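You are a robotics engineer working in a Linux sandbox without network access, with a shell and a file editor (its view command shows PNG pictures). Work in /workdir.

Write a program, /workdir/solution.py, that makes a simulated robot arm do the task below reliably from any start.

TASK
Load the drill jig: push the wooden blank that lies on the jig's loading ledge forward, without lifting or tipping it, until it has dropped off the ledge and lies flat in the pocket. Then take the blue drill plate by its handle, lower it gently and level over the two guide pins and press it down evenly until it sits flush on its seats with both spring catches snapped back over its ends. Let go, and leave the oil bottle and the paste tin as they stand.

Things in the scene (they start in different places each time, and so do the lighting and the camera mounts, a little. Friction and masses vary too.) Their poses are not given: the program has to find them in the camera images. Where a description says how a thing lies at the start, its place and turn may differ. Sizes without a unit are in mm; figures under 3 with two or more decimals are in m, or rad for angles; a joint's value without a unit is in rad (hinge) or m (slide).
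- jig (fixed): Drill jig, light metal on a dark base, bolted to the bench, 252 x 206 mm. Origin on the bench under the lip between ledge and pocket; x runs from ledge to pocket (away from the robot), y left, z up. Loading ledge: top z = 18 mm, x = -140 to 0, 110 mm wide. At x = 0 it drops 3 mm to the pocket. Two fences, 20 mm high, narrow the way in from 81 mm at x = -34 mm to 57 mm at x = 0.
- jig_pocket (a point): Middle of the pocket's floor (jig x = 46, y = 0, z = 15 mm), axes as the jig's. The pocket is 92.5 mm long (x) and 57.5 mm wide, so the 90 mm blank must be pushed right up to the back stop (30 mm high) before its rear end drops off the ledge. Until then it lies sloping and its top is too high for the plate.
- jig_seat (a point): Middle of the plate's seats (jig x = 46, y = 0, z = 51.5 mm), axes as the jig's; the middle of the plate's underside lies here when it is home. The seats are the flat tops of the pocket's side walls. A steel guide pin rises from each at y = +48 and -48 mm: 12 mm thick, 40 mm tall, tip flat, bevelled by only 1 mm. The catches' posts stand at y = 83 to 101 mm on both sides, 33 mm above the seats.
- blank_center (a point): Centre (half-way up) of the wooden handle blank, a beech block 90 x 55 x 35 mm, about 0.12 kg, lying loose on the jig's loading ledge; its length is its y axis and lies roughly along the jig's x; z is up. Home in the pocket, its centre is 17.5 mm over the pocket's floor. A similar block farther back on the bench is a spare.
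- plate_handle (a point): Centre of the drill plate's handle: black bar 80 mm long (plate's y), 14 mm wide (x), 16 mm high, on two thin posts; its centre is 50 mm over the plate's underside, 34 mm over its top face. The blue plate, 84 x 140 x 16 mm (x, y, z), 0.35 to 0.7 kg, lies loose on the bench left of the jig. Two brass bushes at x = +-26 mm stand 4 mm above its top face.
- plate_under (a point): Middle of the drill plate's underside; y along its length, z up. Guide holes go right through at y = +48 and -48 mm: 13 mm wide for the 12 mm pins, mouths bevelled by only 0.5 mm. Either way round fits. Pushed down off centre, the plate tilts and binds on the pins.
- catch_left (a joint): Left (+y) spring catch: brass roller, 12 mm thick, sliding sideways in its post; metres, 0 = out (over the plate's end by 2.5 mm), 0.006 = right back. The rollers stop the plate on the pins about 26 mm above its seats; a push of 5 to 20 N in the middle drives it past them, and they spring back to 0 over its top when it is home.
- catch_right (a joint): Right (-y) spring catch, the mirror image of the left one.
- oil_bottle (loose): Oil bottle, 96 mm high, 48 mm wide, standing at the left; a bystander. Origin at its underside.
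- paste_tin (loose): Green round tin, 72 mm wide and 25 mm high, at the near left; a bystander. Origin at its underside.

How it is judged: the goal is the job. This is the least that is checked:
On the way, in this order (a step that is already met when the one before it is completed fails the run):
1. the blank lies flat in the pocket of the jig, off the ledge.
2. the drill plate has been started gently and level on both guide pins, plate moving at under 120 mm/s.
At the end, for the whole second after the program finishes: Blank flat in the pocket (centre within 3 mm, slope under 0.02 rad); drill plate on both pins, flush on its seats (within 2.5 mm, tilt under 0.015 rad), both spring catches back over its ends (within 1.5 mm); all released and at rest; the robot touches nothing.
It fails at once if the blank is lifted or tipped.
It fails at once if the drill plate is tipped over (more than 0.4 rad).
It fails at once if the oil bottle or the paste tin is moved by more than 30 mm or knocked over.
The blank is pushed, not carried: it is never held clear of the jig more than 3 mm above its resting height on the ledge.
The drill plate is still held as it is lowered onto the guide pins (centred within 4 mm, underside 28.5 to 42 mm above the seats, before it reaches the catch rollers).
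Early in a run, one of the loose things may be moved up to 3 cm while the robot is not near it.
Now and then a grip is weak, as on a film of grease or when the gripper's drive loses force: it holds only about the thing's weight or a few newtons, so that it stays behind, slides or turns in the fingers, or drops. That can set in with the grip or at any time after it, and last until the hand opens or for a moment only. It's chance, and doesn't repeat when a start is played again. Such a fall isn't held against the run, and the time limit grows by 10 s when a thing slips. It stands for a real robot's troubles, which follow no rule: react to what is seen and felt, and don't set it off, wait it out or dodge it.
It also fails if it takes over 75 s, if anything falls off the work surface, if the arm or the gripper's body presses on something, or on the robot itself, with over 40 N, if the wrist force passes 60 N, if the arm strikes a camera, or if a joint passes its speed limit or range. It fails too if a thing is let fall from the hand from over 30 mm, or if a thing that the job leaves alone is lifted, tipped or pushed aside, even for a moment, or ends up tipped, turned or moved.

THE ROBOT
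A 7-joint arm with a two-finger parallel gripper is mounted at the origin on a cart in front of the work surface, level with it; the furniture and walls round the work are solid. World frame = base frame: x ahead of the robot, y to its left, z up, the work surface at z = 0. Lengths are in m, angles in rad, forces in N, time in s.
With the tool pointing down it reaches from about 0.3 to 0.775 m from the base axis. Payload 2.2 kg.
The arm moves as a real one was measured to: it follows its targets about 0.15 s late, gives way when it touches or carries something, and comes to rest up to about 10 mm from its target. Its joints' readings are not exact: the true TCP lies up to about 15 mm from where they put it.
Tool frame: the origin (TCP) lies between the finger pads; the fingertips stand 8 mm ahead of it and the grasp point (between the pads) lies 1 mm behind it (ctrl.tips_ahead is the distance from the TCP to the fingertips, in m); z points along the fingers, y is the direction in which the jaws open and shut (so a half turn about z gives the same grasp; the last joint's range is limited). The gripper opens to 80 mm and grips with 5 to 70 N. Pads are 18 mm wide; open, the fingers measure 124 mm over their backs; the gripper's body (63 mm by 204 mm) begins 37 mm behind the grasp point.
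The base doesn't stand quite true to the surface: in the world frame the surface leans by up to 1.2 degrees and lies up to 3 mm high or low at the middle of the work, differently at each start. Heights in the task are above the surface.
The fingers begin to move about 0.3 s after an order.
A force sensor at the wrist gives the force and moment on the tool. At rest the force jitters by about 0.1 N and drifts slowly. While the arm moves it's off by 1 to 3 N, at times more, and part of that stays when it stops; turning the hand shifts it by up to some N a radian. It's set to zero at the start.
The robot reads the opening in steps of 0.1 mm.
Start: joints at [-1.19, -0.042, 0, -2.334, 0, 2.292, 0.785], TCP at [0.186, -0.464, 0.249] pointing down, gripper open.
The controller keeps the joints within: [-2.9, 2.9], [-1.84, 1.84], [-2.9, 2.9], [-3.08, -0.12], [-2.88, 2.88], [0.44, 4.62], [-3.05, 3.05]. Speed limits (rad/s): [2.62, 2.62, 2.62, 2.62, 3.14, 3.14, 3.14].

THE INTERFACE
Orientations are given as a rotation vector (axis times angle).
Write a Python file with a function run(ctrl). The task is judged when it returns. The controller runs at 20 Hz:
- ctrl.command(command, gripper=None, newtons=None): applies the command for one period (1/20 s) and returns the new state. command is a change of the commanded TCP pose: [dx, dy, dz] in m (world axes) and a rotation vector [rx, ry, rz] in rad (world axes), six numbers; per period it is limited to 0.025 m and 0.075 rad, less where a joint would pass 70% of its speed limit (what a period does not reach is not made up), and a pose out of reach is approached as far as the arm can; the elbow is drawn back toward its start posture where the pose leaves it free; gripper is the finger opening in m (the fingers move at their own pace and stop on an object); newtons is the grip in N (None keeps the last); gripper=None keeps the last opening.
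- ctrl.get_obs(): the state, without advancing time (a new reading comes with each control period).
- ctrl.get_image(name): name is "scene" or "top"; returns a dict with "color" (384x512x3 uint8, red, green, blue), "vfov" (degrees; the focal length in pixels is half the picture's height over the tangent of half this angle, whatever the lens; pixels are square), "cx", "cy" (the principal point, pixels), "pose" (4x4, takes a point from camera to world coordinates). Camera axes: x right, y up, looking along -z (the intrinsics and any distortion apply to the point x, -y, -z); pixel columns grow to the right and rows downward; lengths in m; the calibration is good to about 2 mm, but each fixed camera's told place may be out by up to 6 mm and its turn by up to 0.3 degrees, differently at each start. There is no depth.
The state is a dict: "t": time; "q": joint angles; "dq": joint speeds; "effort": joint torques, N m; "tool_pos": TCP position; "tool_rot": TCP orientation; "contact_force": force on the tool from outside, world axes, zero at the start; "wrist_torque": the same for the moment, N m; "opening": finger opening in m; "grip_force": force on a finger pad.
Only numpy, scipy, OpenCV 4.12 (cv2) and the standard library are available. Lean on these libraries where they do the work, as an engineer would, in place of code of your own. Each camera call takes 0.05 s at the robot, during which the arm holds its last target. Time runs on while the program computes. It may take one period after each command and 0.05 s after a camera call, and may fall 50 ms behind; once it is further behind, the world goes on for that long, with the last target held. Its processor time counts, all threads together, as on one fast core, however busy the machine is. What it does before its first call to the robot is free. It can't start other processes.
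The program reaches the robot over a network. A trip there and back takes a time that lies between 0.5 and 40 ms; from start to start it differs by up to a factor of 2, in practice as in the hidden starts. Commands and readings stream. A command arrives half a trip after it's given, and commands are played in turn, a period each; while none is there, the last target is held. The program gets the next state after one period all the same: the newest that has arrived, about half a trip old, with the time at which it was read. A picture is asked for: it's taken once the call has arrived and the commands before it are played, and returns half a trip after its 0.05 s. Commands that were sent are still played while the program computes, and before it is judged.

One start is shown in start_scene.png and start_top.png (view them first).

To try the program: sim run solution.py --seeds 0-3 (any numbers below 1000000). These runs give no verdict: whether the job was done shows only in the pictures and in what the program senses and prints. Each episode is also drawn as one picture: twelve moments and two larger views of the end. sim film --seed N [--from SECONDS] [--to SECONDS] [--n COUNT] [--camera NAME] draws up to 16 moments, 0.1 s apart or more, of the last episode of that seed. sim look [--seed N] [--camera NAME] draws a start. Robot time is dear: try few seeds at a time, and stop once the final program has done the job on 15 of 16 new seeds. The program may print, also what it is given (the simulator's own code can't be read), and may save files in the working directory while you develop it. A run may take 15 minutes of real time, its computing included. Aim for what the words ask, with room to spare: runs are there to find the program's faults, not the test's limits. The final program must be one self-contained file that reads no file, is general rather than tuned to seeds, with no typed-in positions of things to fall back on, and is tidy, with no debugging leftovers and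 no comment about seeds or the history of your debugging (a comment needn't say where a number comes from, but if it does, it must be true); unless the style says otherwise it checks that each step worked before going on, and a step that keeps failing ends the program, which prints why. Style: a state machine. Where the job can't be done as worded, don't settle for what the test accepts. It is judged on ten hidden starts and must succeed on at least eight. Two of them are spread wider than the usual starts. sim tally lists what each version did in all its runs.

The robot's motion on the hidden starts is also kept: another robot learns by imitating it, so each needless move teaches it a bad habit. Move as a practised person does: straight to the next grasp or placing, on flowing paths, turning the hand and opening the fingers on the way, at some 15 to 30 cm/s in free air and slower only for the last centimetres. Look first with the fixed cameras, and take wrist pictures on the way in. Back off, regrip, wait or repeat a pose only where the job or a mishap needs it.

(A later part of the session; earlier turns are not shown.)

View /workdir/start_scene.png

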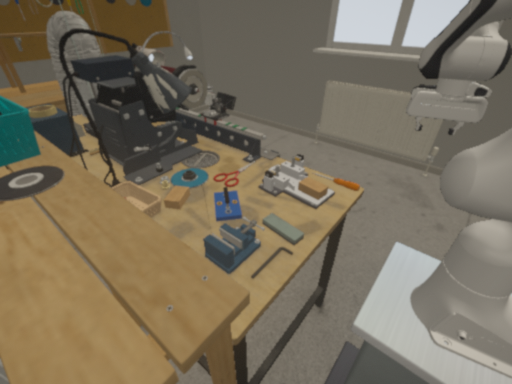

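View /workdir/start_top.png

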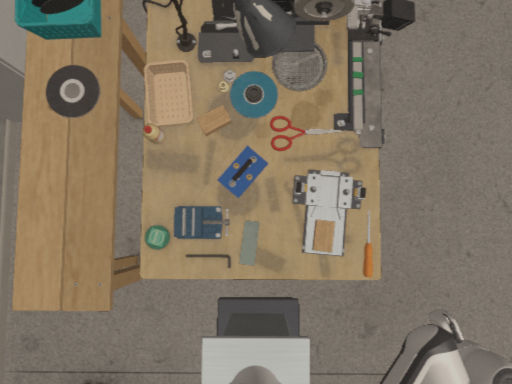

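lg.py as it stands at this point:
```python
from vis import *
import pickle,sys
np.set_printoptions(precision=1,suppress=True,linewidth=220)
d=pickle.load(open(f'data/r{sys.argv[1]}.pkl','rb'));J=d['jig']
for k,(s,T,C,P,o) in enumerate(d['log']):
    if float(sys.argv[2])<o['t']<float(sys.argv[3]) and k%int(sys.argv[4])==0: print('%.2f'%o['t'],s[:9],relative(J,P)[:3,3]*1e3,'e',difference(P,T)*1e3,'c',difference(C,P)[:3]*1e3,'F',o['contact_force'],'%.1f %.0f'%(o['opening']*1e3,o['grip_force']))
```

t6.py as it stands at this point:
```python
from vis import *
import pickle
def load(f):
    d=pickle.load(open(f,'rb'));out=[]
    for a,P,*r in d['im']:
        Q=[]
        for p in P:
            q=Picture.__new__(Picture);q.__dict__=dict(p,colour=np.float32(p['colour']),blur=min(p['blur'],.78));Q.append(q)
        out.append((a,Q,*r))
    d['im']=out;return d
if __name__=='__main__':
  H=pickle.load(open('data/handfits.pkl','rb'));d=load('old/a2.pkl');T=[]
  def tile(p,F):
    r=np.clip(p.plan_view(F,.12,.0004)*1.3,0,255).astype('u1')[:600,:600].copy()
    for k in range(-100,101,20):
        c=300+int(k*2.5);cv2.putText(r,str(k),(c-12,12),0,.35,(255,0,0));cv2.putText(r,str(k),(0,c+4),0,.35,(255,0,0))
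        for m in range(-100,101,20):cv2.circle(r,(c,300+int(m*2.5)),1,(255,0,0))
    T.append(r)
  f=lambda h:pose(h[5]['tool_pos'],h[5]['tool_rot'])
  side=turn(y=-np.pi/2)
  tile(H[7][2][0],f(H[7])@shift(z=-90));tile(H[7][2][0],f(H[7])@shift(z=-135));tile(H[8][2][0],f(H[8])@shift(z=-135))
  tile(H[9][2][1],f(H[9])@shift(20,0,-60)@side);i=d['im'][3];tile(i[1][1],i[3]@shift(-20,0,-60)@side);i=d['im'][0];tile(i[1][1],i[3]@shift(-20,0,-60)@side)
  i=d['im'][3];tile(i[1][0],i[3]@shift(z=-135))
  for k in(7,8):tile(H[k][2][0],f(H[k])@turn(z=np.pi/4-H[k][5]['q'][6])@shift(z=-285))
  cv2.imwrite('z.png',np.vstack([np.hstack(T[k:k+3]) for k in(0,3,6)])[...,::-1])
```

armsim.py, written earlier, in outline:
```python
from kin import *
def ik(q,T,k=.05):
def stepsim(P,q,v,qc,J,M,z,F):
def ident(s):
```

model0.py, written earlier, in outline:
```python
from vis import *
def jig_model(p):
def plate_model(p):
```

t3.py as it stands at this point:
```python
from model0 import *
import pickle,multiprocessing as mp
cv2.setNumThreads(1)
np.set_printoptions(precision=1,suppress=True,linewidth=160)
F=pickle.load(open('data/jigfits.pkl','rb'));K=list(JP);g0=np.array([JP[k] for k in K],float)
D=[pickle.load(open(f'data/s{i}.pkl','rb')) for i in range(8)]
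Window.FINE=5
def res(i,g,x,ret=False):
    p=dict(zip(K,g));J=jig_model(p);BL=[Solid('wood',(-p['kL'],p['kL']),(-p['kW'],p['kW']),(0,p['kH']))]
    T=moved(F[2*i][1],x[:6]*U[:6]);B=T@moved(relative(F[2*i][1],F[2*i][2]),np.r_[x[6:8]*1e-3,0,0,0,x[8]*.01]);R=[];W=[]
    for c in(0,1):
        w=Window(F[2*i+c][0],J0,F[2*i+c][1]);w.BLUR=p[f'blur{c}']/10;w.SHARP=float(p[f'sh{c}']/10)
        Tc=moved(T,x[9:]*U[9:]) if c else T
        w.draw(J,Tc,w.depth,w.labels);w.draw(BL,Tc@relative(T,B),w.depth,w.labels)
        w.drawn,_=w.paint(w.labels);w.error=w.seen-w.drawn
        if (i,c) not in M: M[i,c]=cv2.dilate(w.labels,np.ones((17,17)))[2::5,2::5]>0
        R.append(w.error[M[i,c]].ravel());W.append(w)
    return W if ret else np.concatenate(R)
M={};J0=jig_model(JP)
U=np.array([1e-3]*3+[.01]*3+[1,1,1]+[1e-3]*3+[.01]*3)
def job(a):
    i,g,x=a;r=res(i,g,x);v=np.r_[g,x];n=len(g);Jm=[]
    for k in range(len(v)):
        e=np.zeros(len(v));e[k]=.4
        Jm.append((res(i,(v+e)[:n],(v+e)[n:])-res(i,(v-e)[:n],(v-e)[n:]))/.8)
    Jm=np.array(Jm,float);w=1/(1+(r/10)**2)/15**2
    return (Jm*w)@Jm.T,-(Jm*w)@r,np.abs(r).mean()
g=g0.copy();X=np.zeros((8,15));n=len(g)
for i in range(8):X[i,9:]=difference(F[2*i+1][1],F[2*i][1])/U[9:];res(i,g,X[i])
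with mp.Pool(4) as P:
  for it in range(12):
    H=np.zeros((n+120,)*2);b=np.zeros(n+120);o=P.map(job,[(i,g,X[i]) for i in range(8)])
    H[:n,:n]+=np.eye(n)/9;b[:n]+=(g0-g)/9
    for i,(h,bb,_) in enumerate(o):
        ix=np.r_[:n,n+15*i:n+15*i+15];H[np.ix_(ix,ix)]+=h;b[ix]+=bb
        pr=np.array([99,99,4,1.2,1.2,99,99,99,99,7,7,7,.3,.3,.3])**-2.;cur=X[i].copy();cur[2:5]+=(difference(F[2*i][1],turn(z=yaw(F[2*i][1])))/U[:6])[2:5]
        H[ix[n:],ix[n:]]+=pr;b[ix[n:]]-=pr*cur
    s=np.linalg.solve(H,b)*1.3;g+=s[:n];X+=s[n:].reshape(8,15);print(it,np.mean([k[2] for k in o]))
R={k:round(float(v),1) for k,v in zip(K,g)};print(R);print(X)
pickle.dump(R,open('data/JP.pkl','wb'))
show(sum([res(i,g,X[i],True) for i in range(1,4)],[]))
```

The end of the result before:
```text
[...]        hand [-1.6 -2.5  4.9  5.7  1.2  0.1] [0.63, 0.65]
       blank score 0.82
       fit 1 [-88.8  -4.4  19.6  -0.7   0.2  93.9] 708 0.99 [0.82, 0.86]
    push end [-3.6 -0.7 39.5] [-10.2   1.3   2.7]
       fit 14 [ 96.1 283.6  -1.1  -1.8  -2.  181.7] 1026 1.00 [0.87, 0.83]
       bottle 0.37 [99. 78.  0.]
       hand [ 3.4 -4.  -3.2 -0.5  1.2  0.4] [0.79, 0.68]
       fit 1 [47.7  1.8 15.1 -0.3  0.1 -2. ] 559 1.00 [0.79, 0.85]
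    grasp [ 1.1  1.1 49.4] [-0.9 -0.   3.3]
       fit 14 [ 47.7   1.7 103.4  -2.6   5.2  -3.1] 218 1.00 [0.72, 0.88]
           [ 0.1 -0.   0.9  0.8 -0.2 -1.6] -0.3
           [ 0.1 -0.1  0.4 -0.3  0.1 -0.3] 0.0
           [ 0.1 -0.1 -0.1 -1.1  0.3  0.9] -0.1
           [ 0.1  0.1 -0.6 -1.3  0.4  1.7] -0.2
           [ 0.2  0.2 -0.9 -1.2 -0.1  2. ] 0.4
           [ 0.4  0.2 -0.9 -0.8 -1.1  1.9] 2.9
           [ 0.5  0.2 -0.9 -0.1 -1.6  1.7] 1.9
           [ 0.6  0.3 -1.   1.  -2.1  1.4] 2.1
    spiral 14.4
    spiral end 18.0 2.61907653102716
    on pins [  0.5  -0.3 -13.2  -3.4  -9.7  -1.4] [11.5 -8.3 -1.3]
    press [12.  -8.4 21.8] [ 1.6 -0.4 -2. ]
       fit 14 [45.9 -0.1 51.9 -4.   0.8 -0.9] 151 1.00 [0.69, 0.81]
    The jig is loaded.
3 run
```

```bash
cd /workdir; for i in 105 106 107 108; do cp data/r$i.pkl old/c$i.pkl; done; python3 lg.py 106 0 5 4; python3 lg.py 108 14 20 5;python3 lg.py 107 9.8 13 4; python3 - <<'E'
from t6 import *
d=load('old/c106.pkl');print(d['log'][-1][4]['q'])
cv2.imwrite('z.png',cv2.resize(np.hstack([p.colour for p in d['im'][1][1]]),None,fx=1.8,fy=1.8)[...,::-1].astype('u1'))
E
```

View /workdir/z.png

```text
0.60 reach_bla [-291.9 -309.5  250. ] e [-0.4 -1.   0.5  0.4  0.6 -4. ] c [1.1 2.8 0.3] F [-0.1 -0.  -0. ] 80.5 0
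0.80 reach_bla [-291.  -306.6  247. ] e [ -5.4 -12.5   4.8   8.2  10.7 -45.3] c [ 5.9 17.4 -3.4] F [-0.2 -0.9  1.2] 80.5 0
1.00 reach_bla [-282.5 -288.4  234.6] e [ -9.3 -25.2   8.4  14.2  21.8 -82.9] c [ 9.3 32.8 -6. ] F [-0.3  1.2  0.1] 70.5 0
1.20 reach_bla [-266.9 -250.9  216.5] e [ -11.2  -31.9   13.1   16.4   24.6 -107.9] c [ 11.   40.3 -10. ] F [-0.6  0.1  0.5] 50.7 0
1.40 reach_bla [-248.8 -202.5  193.6] e [ -10.9  -28.6   13.7   14.6   23.  -106.9] c [ 11.1  36.3 -10.4] F [ 0.2 -1.6  0.3] 30.7 0
1.60 reach_bla [-231.8 -156.5  170.8] e [ -11.9  -27.9   14.4   12.1   21.1 -107.3] c [ 12.7  34.5 -11.2] F [-0.7 -1.4  0. ] 20.3 0
1.80 reach_bla [-214.8 -110.9  149.4] e [ -12.7  -27.6   16.5   10.7   17.2 -107.8] c [ 16.4  31.1 -18.9] F [ 2.2  0.3 -0.9] 20.0 0
2.00 reach_bla [-195.9  -64.5  128.6] e [-10.9 -23.8  19.8  13.3   5.6 -98.1] c [ 16.   25.7 -25. ] F [-0.6  2.1  0.3] 20.0 0
2.20 reach_bla [-180.3  -25.3  104.7] e [ -7.4 -12.4  22.4  17.1  -8.6 -66.7] c [ 14.8  10.6 -30.8] F [0.1 1.  0.6] 20.0 0
2.40 reach_bla [-171.4   -9.8   82.1] e [ -4.3  -8.1  19.6   9.1 -13.4 -33.5] c [ 11.    5.3 -28.3] F [ 0.4 -0.6 -1.1] 20.0 0
2.60 reach_bla [-166.6   -2.8   60.2] e [-0.5 -1.2  7.6  1.8 -1.6 -7.8] c [  3.5  -0.6 -14.9] F [ 0.1  0.3 -0.5] 20.0 0
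2.80 reach_bla [-168.    -2.9   48.8] e [-1.8 -1.2 -3.2  0.9 12.5 -4.3] c [3.5 2.  1.1] F [-0.4 -0.9 -0.8] 20.0 0
14.05 start_on_ [ 45.3   1.1 139.3] e [ 0.4  0.2  2.6 -0.9 -1.   1.9] c [ 4.3 -2.3  0.9] F [-0.1 -0.1 -3.1] 13.5 70
14.30 start_on_ [ 45.6   1.  139. ] e [ 0.6  0.1  5.4  3.6 -4.5  0.3] c [ 3.9 -2.2 -1.8] F [-0.7 -0.1 -0.4] 13.5 70
14.55 start_on_ [ 45.6   0.7 138.9] e [ 0.5 -0.6  5.6  0.8 -4.5  3.7] c [-2.2 -0.1  1.7] F [ 1.  -0.4  0.7] 13.5 70
14.80 start_on_ [ 45.6   0.7 138.9] e [ 1.5  0.2  4.5 -4.4 -2.2  6.4] c [-3.  -0.6  3.5] F [ 1.  -0.1  0.7] 13.5 70
15.05 start_on_ [ 45.6   0.4 139. ] e [-0.3  0.7  3.5 -1.1 -3.8  5. ] c [ 3.5 -2.1  0.9] F [ 0.1  0.8 -1.4] 13.5 70
15.30 start_on_ [ 45.8  -0.3 138.4] e [-1.  -2.   3.2  0.2 -4.1  1.4] c [0.6 1.5 3.2] F [-0.2 -1.2 -1.7] 13.5 70
15.55 start_on_ [ 45.9  -0.  138.4] e [ 0.7 -3.2  3.2 -3.6 -2.3  1.1] c [-1.   2.9  4.1] F [ 0.8 -2.4 -0.7] 13.5 70
15.80 start_on_ [ 46.    0.5 137.9] e [ 2.9 -2.   3.2 -5.8 -2.9 -0.4] c [-2.6  4.1  4.1] F [ 2.9 -3.3 -4. ] 13.5 70
16.05 start_on_ [ 45.6   0.2 137. ] e [ 3.1 -1.5  3.9 -2.3 -6.1 -2.3] c [-2.7  4.4  2.1] F [ 3.8 -3.1 -4. ] 13.5 70
16.30 start_on_ [ 45.4   0.3 136.4] e [ 2.9 -1.4  4.5 -1.2 -8.2 -2.9] c [-3.5  4.3  0.6] F [ 4.5 -3.9 -3.3] 13.5 70
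16.55 start_on_ [ 45.3   0.3 136. ] e [ 2.7 -1.4  5.2 -1.6 -8.6 -2.7] c [-5.2  4.1 -0.8] F [ 5.4 -4.3 -3.1] 13.5 70
16.80 start_on_ [ 45.1   0.4 135.6] e [ 2.6 -1.3  5.8 -4.4 -6.8  1.5] c [-7.3  5.3 -1.5] F [ 7.3 -4.8 -2.7] 13.5 70
17.05 start_on_ [ 45.1   0.5 135.5] e [ 2.5 -1.3  6.3 -4.3 -6.5  1.7] c [-9.4  7.2 -1.1] F [ 7.4 -5.3 -2.4] 13.5 70
17.30 start_on_ [ 45.    0.5 135.4] e [ 2.5 -1.2  6.7 -3.8 -6.5  1.6] c [-11.4   8.9  -0.2] F [ 7.8 -5.7 -2. ] 13.5 70
17.55 start_on_ [ 44.9   0.5 135.3] e [ 2.4 -1.2  6.9 -2.  -7.   0.9] c [-13.7  10.1   1. ] F [ 8.4 -6.1 -1.7] 13.5 70
17.80 start_on_ [ 44.9   0.6 135.2] e [ 2.3 -1.2  7.2 -1.7 -6.8 -2.4] c [-14.9  10.3   0.8] F [ 9.4 -6.7 -2. ] 13.5 70
18.05 press_hom [ 44.8   0.7 135.1] e [ 2.2 -1.1  7.8 -1.6 -6.6 -2.6] c [-14.1   9.4  -1.4] F [ 9.7 -6.9 -1.7] 13.5 70
18.30 press_hom [ 44.7   0.7 133.5] e [ 2.1 -1.1 15.2 -2.8 -7.6 -1.7] c [-10.6   8.4 -11.8] F [10.3 -6.8 -0.9] 13.5 70
18.55 press_hom [ 45.    0.3 123.9] e [  2.4  -1.6  16.9  -3.8 -10.7  -2.3] c [-11.8  10.  -13.5] F [ 9.8 -7.9  4.4] 13.5 70
18.80 press_hom [ 45.    0.9 119.9] e [  2.2  -1.   24.1  -2.1 -10.7  -1.9] c [-12.8  10.  -20.8] F [11.9 -7.8  2.9] 13.5 70
19.05 press_hom [ 45.2   1.  100.4] e [  2.6  -0.8  15.8  -3.8 -13.   -1.6] c [-13.2   9.9 -12.6] F [ 18.4 -12.   -0.1] 13.5 70
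19.30 press_hom [46.   0.5 98.6] e [  3.3  -1.5  25.4  -4.7 -15.5  -1.9] c [-14.1  10.5 -22.1] F [ 8.5 -6.9 13.1] 13.5 70
19.55 press_hom [45.9  0.6 98.1] e [  3.   -1.4  36.1  -4.4 -14.8  -1.8] c [-15.4  11.1 -32.9] F [11.8 -8.3 21.6] 13.5 70
19.80 release [45.9  0.4 99.1] e [-0.  -0.2  1.   0.5  1.1 -0.2] c [-19.1  10.9  -2.7] F [11.9 -8.1  2.7] 13.5 70
9.83 grasp_pla [134.  288.5  49. ] e [ 1.  -0.4 -0.6 -3.3 -2.6 -0.2] c [-1.4  1.3  3.6] F [ 0.4  0.4 -0.2] 44.6 0
10.03 grasp_pla [134.  288.5  49. ] e [ 1.  -0.4 -0.6 -3.3 -2.6 -0.2] c [-3.   1.3  3.9] F [ 0.4  0.3 -0. ] 25.1 0
10.23 carry_pla [134.  288.6  49.1] e [ 1.  -0.3 -1.2 -3.1 -2.6 -0.1] c [-2.   1.5 11.7] F [0.3 0.6 0.6] 13.5 70
10.43 set_down [135.1 288.5  51.7] e [ 2.1 -0.3 -4.1 -2.5 -6.6 -0.4] c [-0.8  2.  13.2] F [-0.1  0.1 -4. ] 13.7 46
10.63 set_down [137.1 288.5  57. ] e [  4.1  -0.1   3.6  -1.4 -13.5  -0.5] c [-0.3  2.4  2.2] F [ 0.3  0.3 -3.8] 13.7 46
10.83 set_down [134.8 288.6  55. ] e [ 1.8 -0.2  4.2 -1.6 -8.5 -0.4] c [1.6 2.7 0.6] F [ 1.   0.3 -3.4] 13.7 46
11.03 recover_p [133.3 288.8  53. ] e [ 0.3 -0.2  3.4 -1.5 -4.5 -0.3] c [ 1.2  2.5 -6.4] F [ 0.3  0.7 -3.6] 13.7 46
11.23 recover_p [131.3 288.8  47.8] e [-1.7 -0.3 -1.8 -2.   3.2 -0.4] c [ 2.6  2.7 -1.4] F [ 0.8  0.3 -0.4] 13.6 46
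11.43 recover_p [131.3 288.9  47.8] e [-1.7 -0.3 -1.8 -1.6  3.3 -0.5] c [2.3 2.6 0.1] F [ 0.4  0.5 -0.1] 23.7 0
11.80 grasp_pla [132.  288.9  48.3] e [-0.9 -0.2 -2.6 -0.9  1.8  0.1] c [-2.8  2.1  5.1] F [0.5 0.5 0. ] 44.9 0
12.00 grasp_pla [132.3 288.9  49.3] e [ 0.4 -0.1 -8.3 -0.4  1.   4.4] c [-5.5  1.7 12.4] F [ 0.   0.3 -0.9] 45.0 0
12.20 grasp_pla [133.4 288.9  57.5] e [ 2.8  0.2 -2.8  0.3 -0.5  7.2] c [-6.7  1.5  7.8] F [ 0.   0.4 -0. ] 49.9 0
12.40 grasp_pla [132.1 288.7  61.3] e [ 2.3  0.1  3.4  0.6 -0.5  5.3] c [-2.3  2.3 -2.1] F [-0.2  0.9  0.3] 50.0 0
12.60 grasp_pla [128.5 288.5  58. ] e [-1.1 -0.4  6.3 -0.5  7.4  2.3] c [ 4.3  3.3 -7.2] F [-0.1  0.2 -0.2] 50.0 0
12.80 grasp_pla [127.2 288.5  52.5] e [-2.5 -0.5  2.1 -1.1 11.3  0.9] c [ 5.9  3.5 -3.9] F [ 0.  -0.  -0.1] 50.0 0
[-0.39433504  0.21201027  0.14881401 -2.7432015   1.52788958  3.11545725
 -0.97651225]
```

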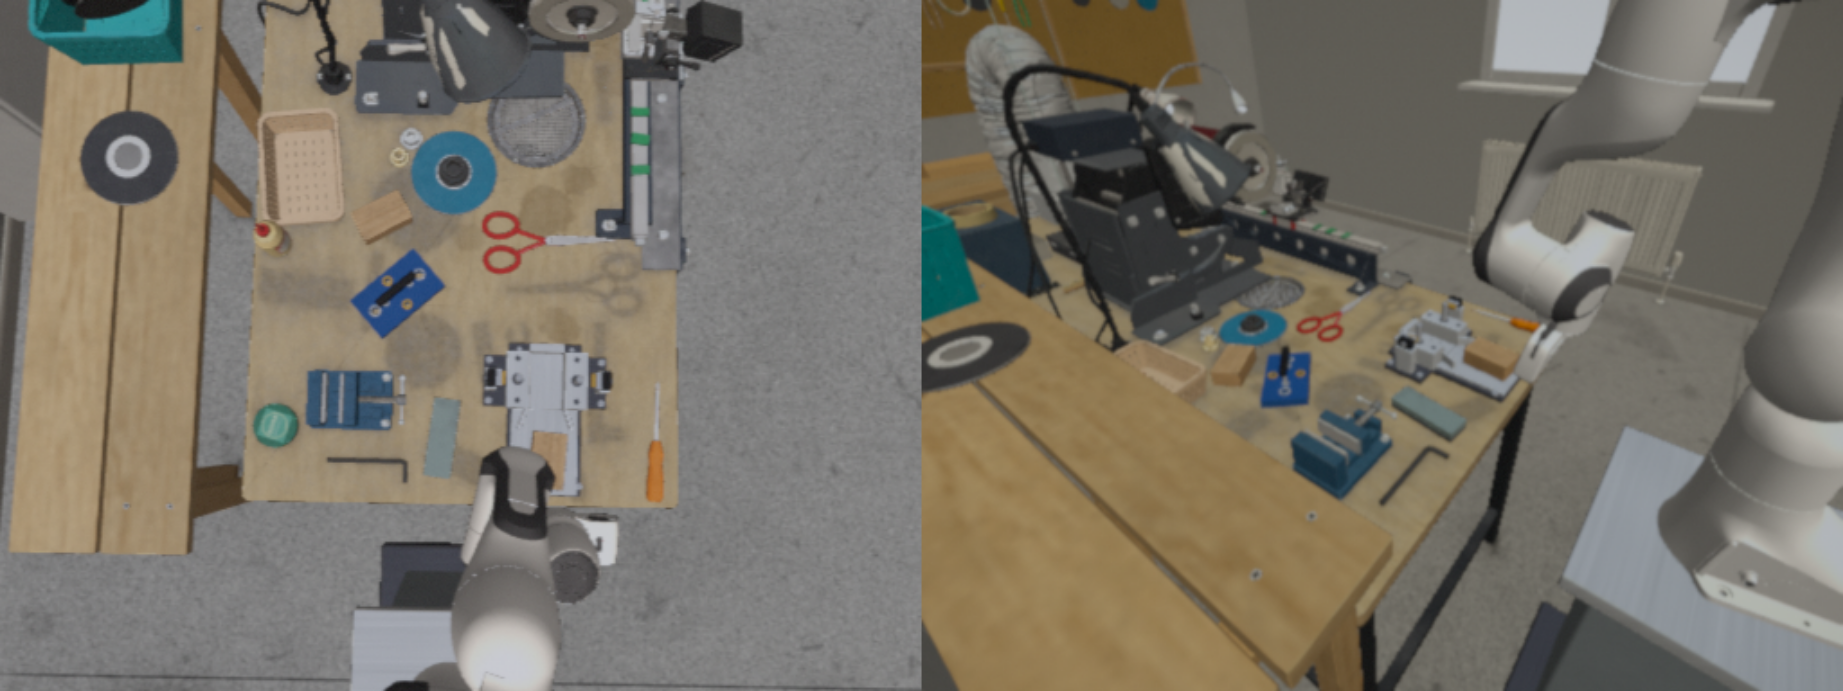

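```bash
cd /workdir; export OMP_NUM_THREADS=1 OPENBLAS_NUM_THREADS=1; cat > t11.py <<'E'
from armsim import *
np.set_printoptions(precision=2,suppress=True,linewidth=220)
D=turn(x=np.pi)
for l0,l1 in((.2,.2),(0,.1),(-.06,.1),(-.1,.08)):
  for j in((.475,-.11,0),(.46,-.06,.25),(.47,-.2,.25),(.47,-.1,-.25),(.56,-.2,.2)):
    J=pose((j[0],j[1],.005),(0,0,j[2]));q=Q0;R=[]
    for G in(J@shift(-175,0,90)@turn(y=-l0)@D,J@shift(-170,0,52)@turn(y=-l0)@D,J@shift(-140,0,40)@turn(y=-l0)@D,J@shift(-8,0,40)@turn(y=-l1)@D):
        A=fk(q)
        for s in np.linspace(0,1,30):q=ik(q,moved(A,s*difference(G,A)),.005)
        R.append(q[3:6])
    print(l0,l1,j,*R[1:])
E
python3 t11.py
cat > calj.py <<'E'
from t6 import *
from model0 import show,jig_model
import multiprocessing as mp,vis,glob
cv2.setNumThreads(1)
np.set_printoptions(precision=1,suppress=True,linewidth=220)
PP=pickle.load(open('data/JP.pkl','rb'))
for k in('sh0','sh1'):del PP[k]
PP.update(blur1=7.8,gm=20,dz=0,kz=0,pin=91.2,seat=51.5,Z=15.6)
FIX=dict(dz=3,kz=3,seat=.01,pin=.01)
C=[]
for f in sorted(glob.glob('old/c*.pkl')):
    d=load(f);J=d['jig'];I=d['im']
    if I[-1][0]!='release':continue
    W=[]
    for k in(0,3,-1):
        n,P,o,T,*_=I[k];W+=[(k,c,Window(p,JIG,J,[(arm_cover(o['q'],o['opening']),T)])) for c,p in enumerate(P)]
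    B=I[2][4] if millimetres(J,I[2][4])[0]<0 else I[1][4] if 0 else None
    C.append((W,J,f))
E
python3 - <<'E'
s=open('/workdir/calj.py').read()
s=s[:s.index("    B=I[2][4]")]+'''    b=relative(J,I[1][4]);B=J@pose((*b[:2,3],.018),(0,0,yaw(b)));B=fit([Window(I[0][1][0],BLANK,B,[(JIG,J)])],B,[.01,.01,1e-5,1e-4,1e-4,.1])
    C.append((W,J,relative(J,B),f))
K=list(PP);g0=np.array(list(PP.values()),float);n=len(K);U=np.r_[[1e-3]*3,[.01]*3]
def res(i,v):
    p=dict(zip(K,map(float,v)));S=jig_model(p);R=[];vis.GAMMA=p['gm']/10;x=v[n:]
    BL=[Solid('wood',(-p['kL'],p['kL']),(-p['kW'],p['kW']),(p['kz'],p['kH']))];PL=[Solid('blue',(-42,42),(-70,70),(0,p['Z']))]+PLATE[1:]
    for k,c,w in C[i][0]:
        w.light=to_light(w.seen);w.picture.blur=p[f'blur{c}']/10
        T=moved(C[i][1],(x[:6]+c*x[6:12])*U);d,l=w.depth.copy(),w.labels.copy();w.draw(S,T,d,l)
        w.draw(BL,T@(moved(C[i][2],np.r_[x[12:14]*1e-3,0,0,0,x[14]*.01]) if k==0 else shift(47.5+x[15],x[16],15)),d,l)
        if k==-1:w.draw(PL,T@shift(46+x[17],x[18],51.5+p['dz']),d,l)
        w.drawn,kn=w.paint(l)
        if not hasattr(w,'m'):w.m=kn&(cv2.dilate(np.uint8(d<w.depth),np.ones((11,11)))[w.CENTRES]>0)
        w.error=(w.seen-w.drawn)*w.m[...,None];R.append(w.error[w.m].ravel())
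    return np.concatenate(R)
def job(a):
    i,v=a;r=res(i,v);Jm=np.array([(res(i,v+e)-res(i,v-e)) for e in .5*np.eye(len(v))],float);w=1/(1+(r/10)**2)/15**2
    return (Jm*w)@Jm.T,-(Jm*w)@r,np.abs(r).mean()
m=19;g=g0.copy();N=len(C);XX=np.zeros((N,m));sd=np.r_[[FIX.get(k,3) for k in K],[9,9,3,1,1,9,3,3,3,.3,.3,.3,9,9,9,.3,1,.2,.2]*N]
for i in range(N):res(i,np.r_[g,XX[i]])
with mp.Pool(4) as P:
  for it in range(12):
    H=np.diag(sd**-2.);b=np.r_[g0-g,-XX.ravel()]/sd**2;o=P.map(job,[(i,np.r_[g,XX[i]]) for i in range(N)])
    for i,(h,bb,_) in enumerate(o):ix=np.r_[:n,n+m*i:n+m*i+m];H[np.ix_(ix,ix)]+=h;b[ix]+=bb
    s=np.linalg.solve(H,b)*1.5;g+=s[:n];XX+=s[n:].reshape(N,m);print(round(np.mean([k[2] for k in o]),2),end=' ')
print({k:round(float(v),1) for k,v in zip(K,g)})
for i in range(N):res(i,np.r_[g,XX[i]]);print(C[i][3],XX[i])
show([C[i][0][k][2] for i in range(4) for k in(3,5)])
'''
open('/workdir/calj.py','w').write(s)
E
time python3 calj.py
```

View /workdir/z.png

```text
0.2 0.2 (0.475, -0.11, 0) [-2.77  1.81  3.13] [-2.68  1.77  3.13] [-2.48  0.9   3.05]
0.2 0.2 (0.46, -0.06, 0.25) [-2.82  1.71  3.07] [-2.73  1.73  3.09] [-2.53  0.97  3.06]
0.2 0.2 (0.47, -0.2, 0.25) [-2.73  0.87  3.04] [-2.68  0.77  3.09] [-2.43  0.45  3.  ]
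0.2 0.2 (0.47, -0.1, -0.25) [-3.07 -0.02  3.41] [-2.97 -0.01  3.4 ] [-2.58 -0.01  3.16]
0.2 0.2 (0.56, -0.2, 0.2) [-2.6   0.29  3.05] [-2.53  0.18  3.06] [-2.17  0.06  2.9 ]
0 0.1 (0.475, -0.11, 0) [-2.93 -0.23  3.03] [-2.83 -0.33  3.02] [-2.49 -0.31  2.97]
0 0.1 (0.46, -0.06, 0.25) [-2.97 -0.2   3.04] [-2.88 -0.32  3.04] [-2.57 -0.29  3.  ]
0 0.1 (0.47, -0.2, 0.25) [-2.74 -0.17  2.93] [-2.67 -0.23  2.94] [-2.41 -0.2   2.9 ]
0 0.1 (0.47, -0.1, -0.25) [-2.97 -0.28  3.04] [-2.86 -0.4   3.03] [-2.51 -0.41  2.97]
0 0.1 (0.56, -0.2, 0.2) [-2.52 -0.25  2.82] [-2.43 -0.29  2.81] [-2.11 -0.27  2.75]
-0.06 0.1 (0.475, -0.11, 0) [-2.9  -0.27  2.93] [-2.8  -0.36  2.92] [-2.49 -0.38  2.96]
-0.06 0.1 (0.46, -0.06, 0.25) [-2.93 -0.33  2.95] [-2.84 -0.44  2.95] [-2.56 -0.41  2.99]
-0.06 0.1 (0.47, -0.2, 0.25) [-2.71 -0.32  2.86] [-2.64 -0.36  2.86] [-2.4  -0.27  2.9 ]
-0.06 0.1 (0.47, -0.1, -0.25) [-2.94 -0.16  2.95] [-2.84 -0.3   2.94] [-2.51 -0.41  2.97]
-0.06 0.1 (0.56, -0.2, 0.2) [-2.49 -0.32  2.74] [-2.4  -0.35  2.73] [-2.11 -0.31  2.75]
-0.1 0.08 (0.475, -0.11, 0) [-2.88 -0.27  2.87] [-2.78 -0.36  2.86] [-2.48 -0.39  2.93]
-0.1 0.08 (0.46, -0.06, 0.25) [-2.91 -0.36  2.89] [-2.82 -0.46  2.88] [-2.55 -0.45  2.95]
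-0.1 0.08 (0.47, -0.2, 0.25) [-2.69 -0.38  2.81] [-2.62 -0.42  2.81] [-2.39 -0.31  2.87]
-0.1 0.08 (0.47, -0.1, -0.25) [-2.92 -0.12  2.89] [-2.81 -0.26  2.88] [-2.5  -0.39  2.94]
-0.1 0.08 (0.56, -0.2, 0.2) [-2.46 -0.36  2.69] [-2.38 -0.38  2.67] [-2.1  -0.33  2.72]
3.84 3.6 3.54 3.53 3.54 3.51 3.51 3.53 3.52 3.54 3.51 3.5 {'bz': 12.3, 'bx0': -142.7, 'bx1': 109.6, 'by': 61.6, 'wx0': 3.2, 'wx1': 89.0, 'wy': 102.7, 'sy': 65.9, 'sx0': -0.1, 'sx1': 91.5, 'st1': 105.4, 'sty': 28.3, 'stz': 45.6, 'px': 17.4, 'pz': 66.0, 'cx': 14.4, 'cy0': 83.9, 'cy1': 99.8, 'cz': 83.5, 'rx': 10.4, 'rz': 74.6, 'kx': 11.9, 'kz0': 64.5, 'kz1': 81.0, 'ky': 75.3, 'bx': 34.1, 'byy': 94.3, 'br': 5.7, 'bh': 16.8, 'sox': 34.0, 'sor': 4.5, 'cr': 9.5, 'fw': 2.9, 'fz': 37.3, 'b2x': -125.4, 'b2y': 58.5, 'b3x': 97.0, 'b3y': 44.0, 'py0': 83.1, 'py1': 100.4, 'ly': 55.1, 'lx': -140.4, 'nr': 9.7, 'nz': 71.2, 'ny': 99.9, 'kL': 45.1, 'kW': 27.1, 'kH': 34.6, 'blur0': 5.7, 'blur1': 7.6, 'fy': 35.1, 'gm': 21.9, 'dz': 1.2, 'kz': 2.1, 'pin': 91.2, 'seat': 51.5, 'Z': 16.2}
old/c0.pkl [ 0.3 -0.4 -1.5 -0.3  0.2 -0.1 -0.2  0.9  2.1  0.1 -0.3  0.2 -0.1 -1.1  0.1  0.1 -1.1 -0.1 -0. ]
old/c105.pkl [ 0.  -0.  -1.1  0.5  0.8  0.1  0.3  0.   1.1 -0.6 -1.   0.  -0.5 -0.1 -0.5  0.1 -1.4  0.4 -0.2]
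old/c107.pkl [ 0.1 -0.1 -0.9  0.1  0.3 -0.1  1.2 -2.  -0.5 -0.4 -0.4 -0.  -0.4  0.1  0.1  0.1 -1.3  0.4  0. ]
old/c108.pkl [ 0.1 -0.4 -1.3 -0.2  0.3 -0.1  0.4 -0.5  0.7 -0.  -0.4 -0.1 -0.4  0.1  0.4  0.1 -1.2 -0.8  0.5]
old/c2.pkl [ 0.1 -0.1 -0.6  0.2  0.7 -0.  -0.2  0.7  0.8 -0.8 -0.7 -0.1 -0.2 -0.1  0.1  0.2 -0.   0.3  0.2]
old/c3.pkl [ 0.1  0.1  0.4  0.1 -0.1  0.   1.  -1.7 -1.4 -0.5 -0.2  0.  -0.2 -0.3  0.1  0.2 -0.2  0.3  0.1]

real	3m28.058s
user	10m16.030s
sys	0m1.213s
```

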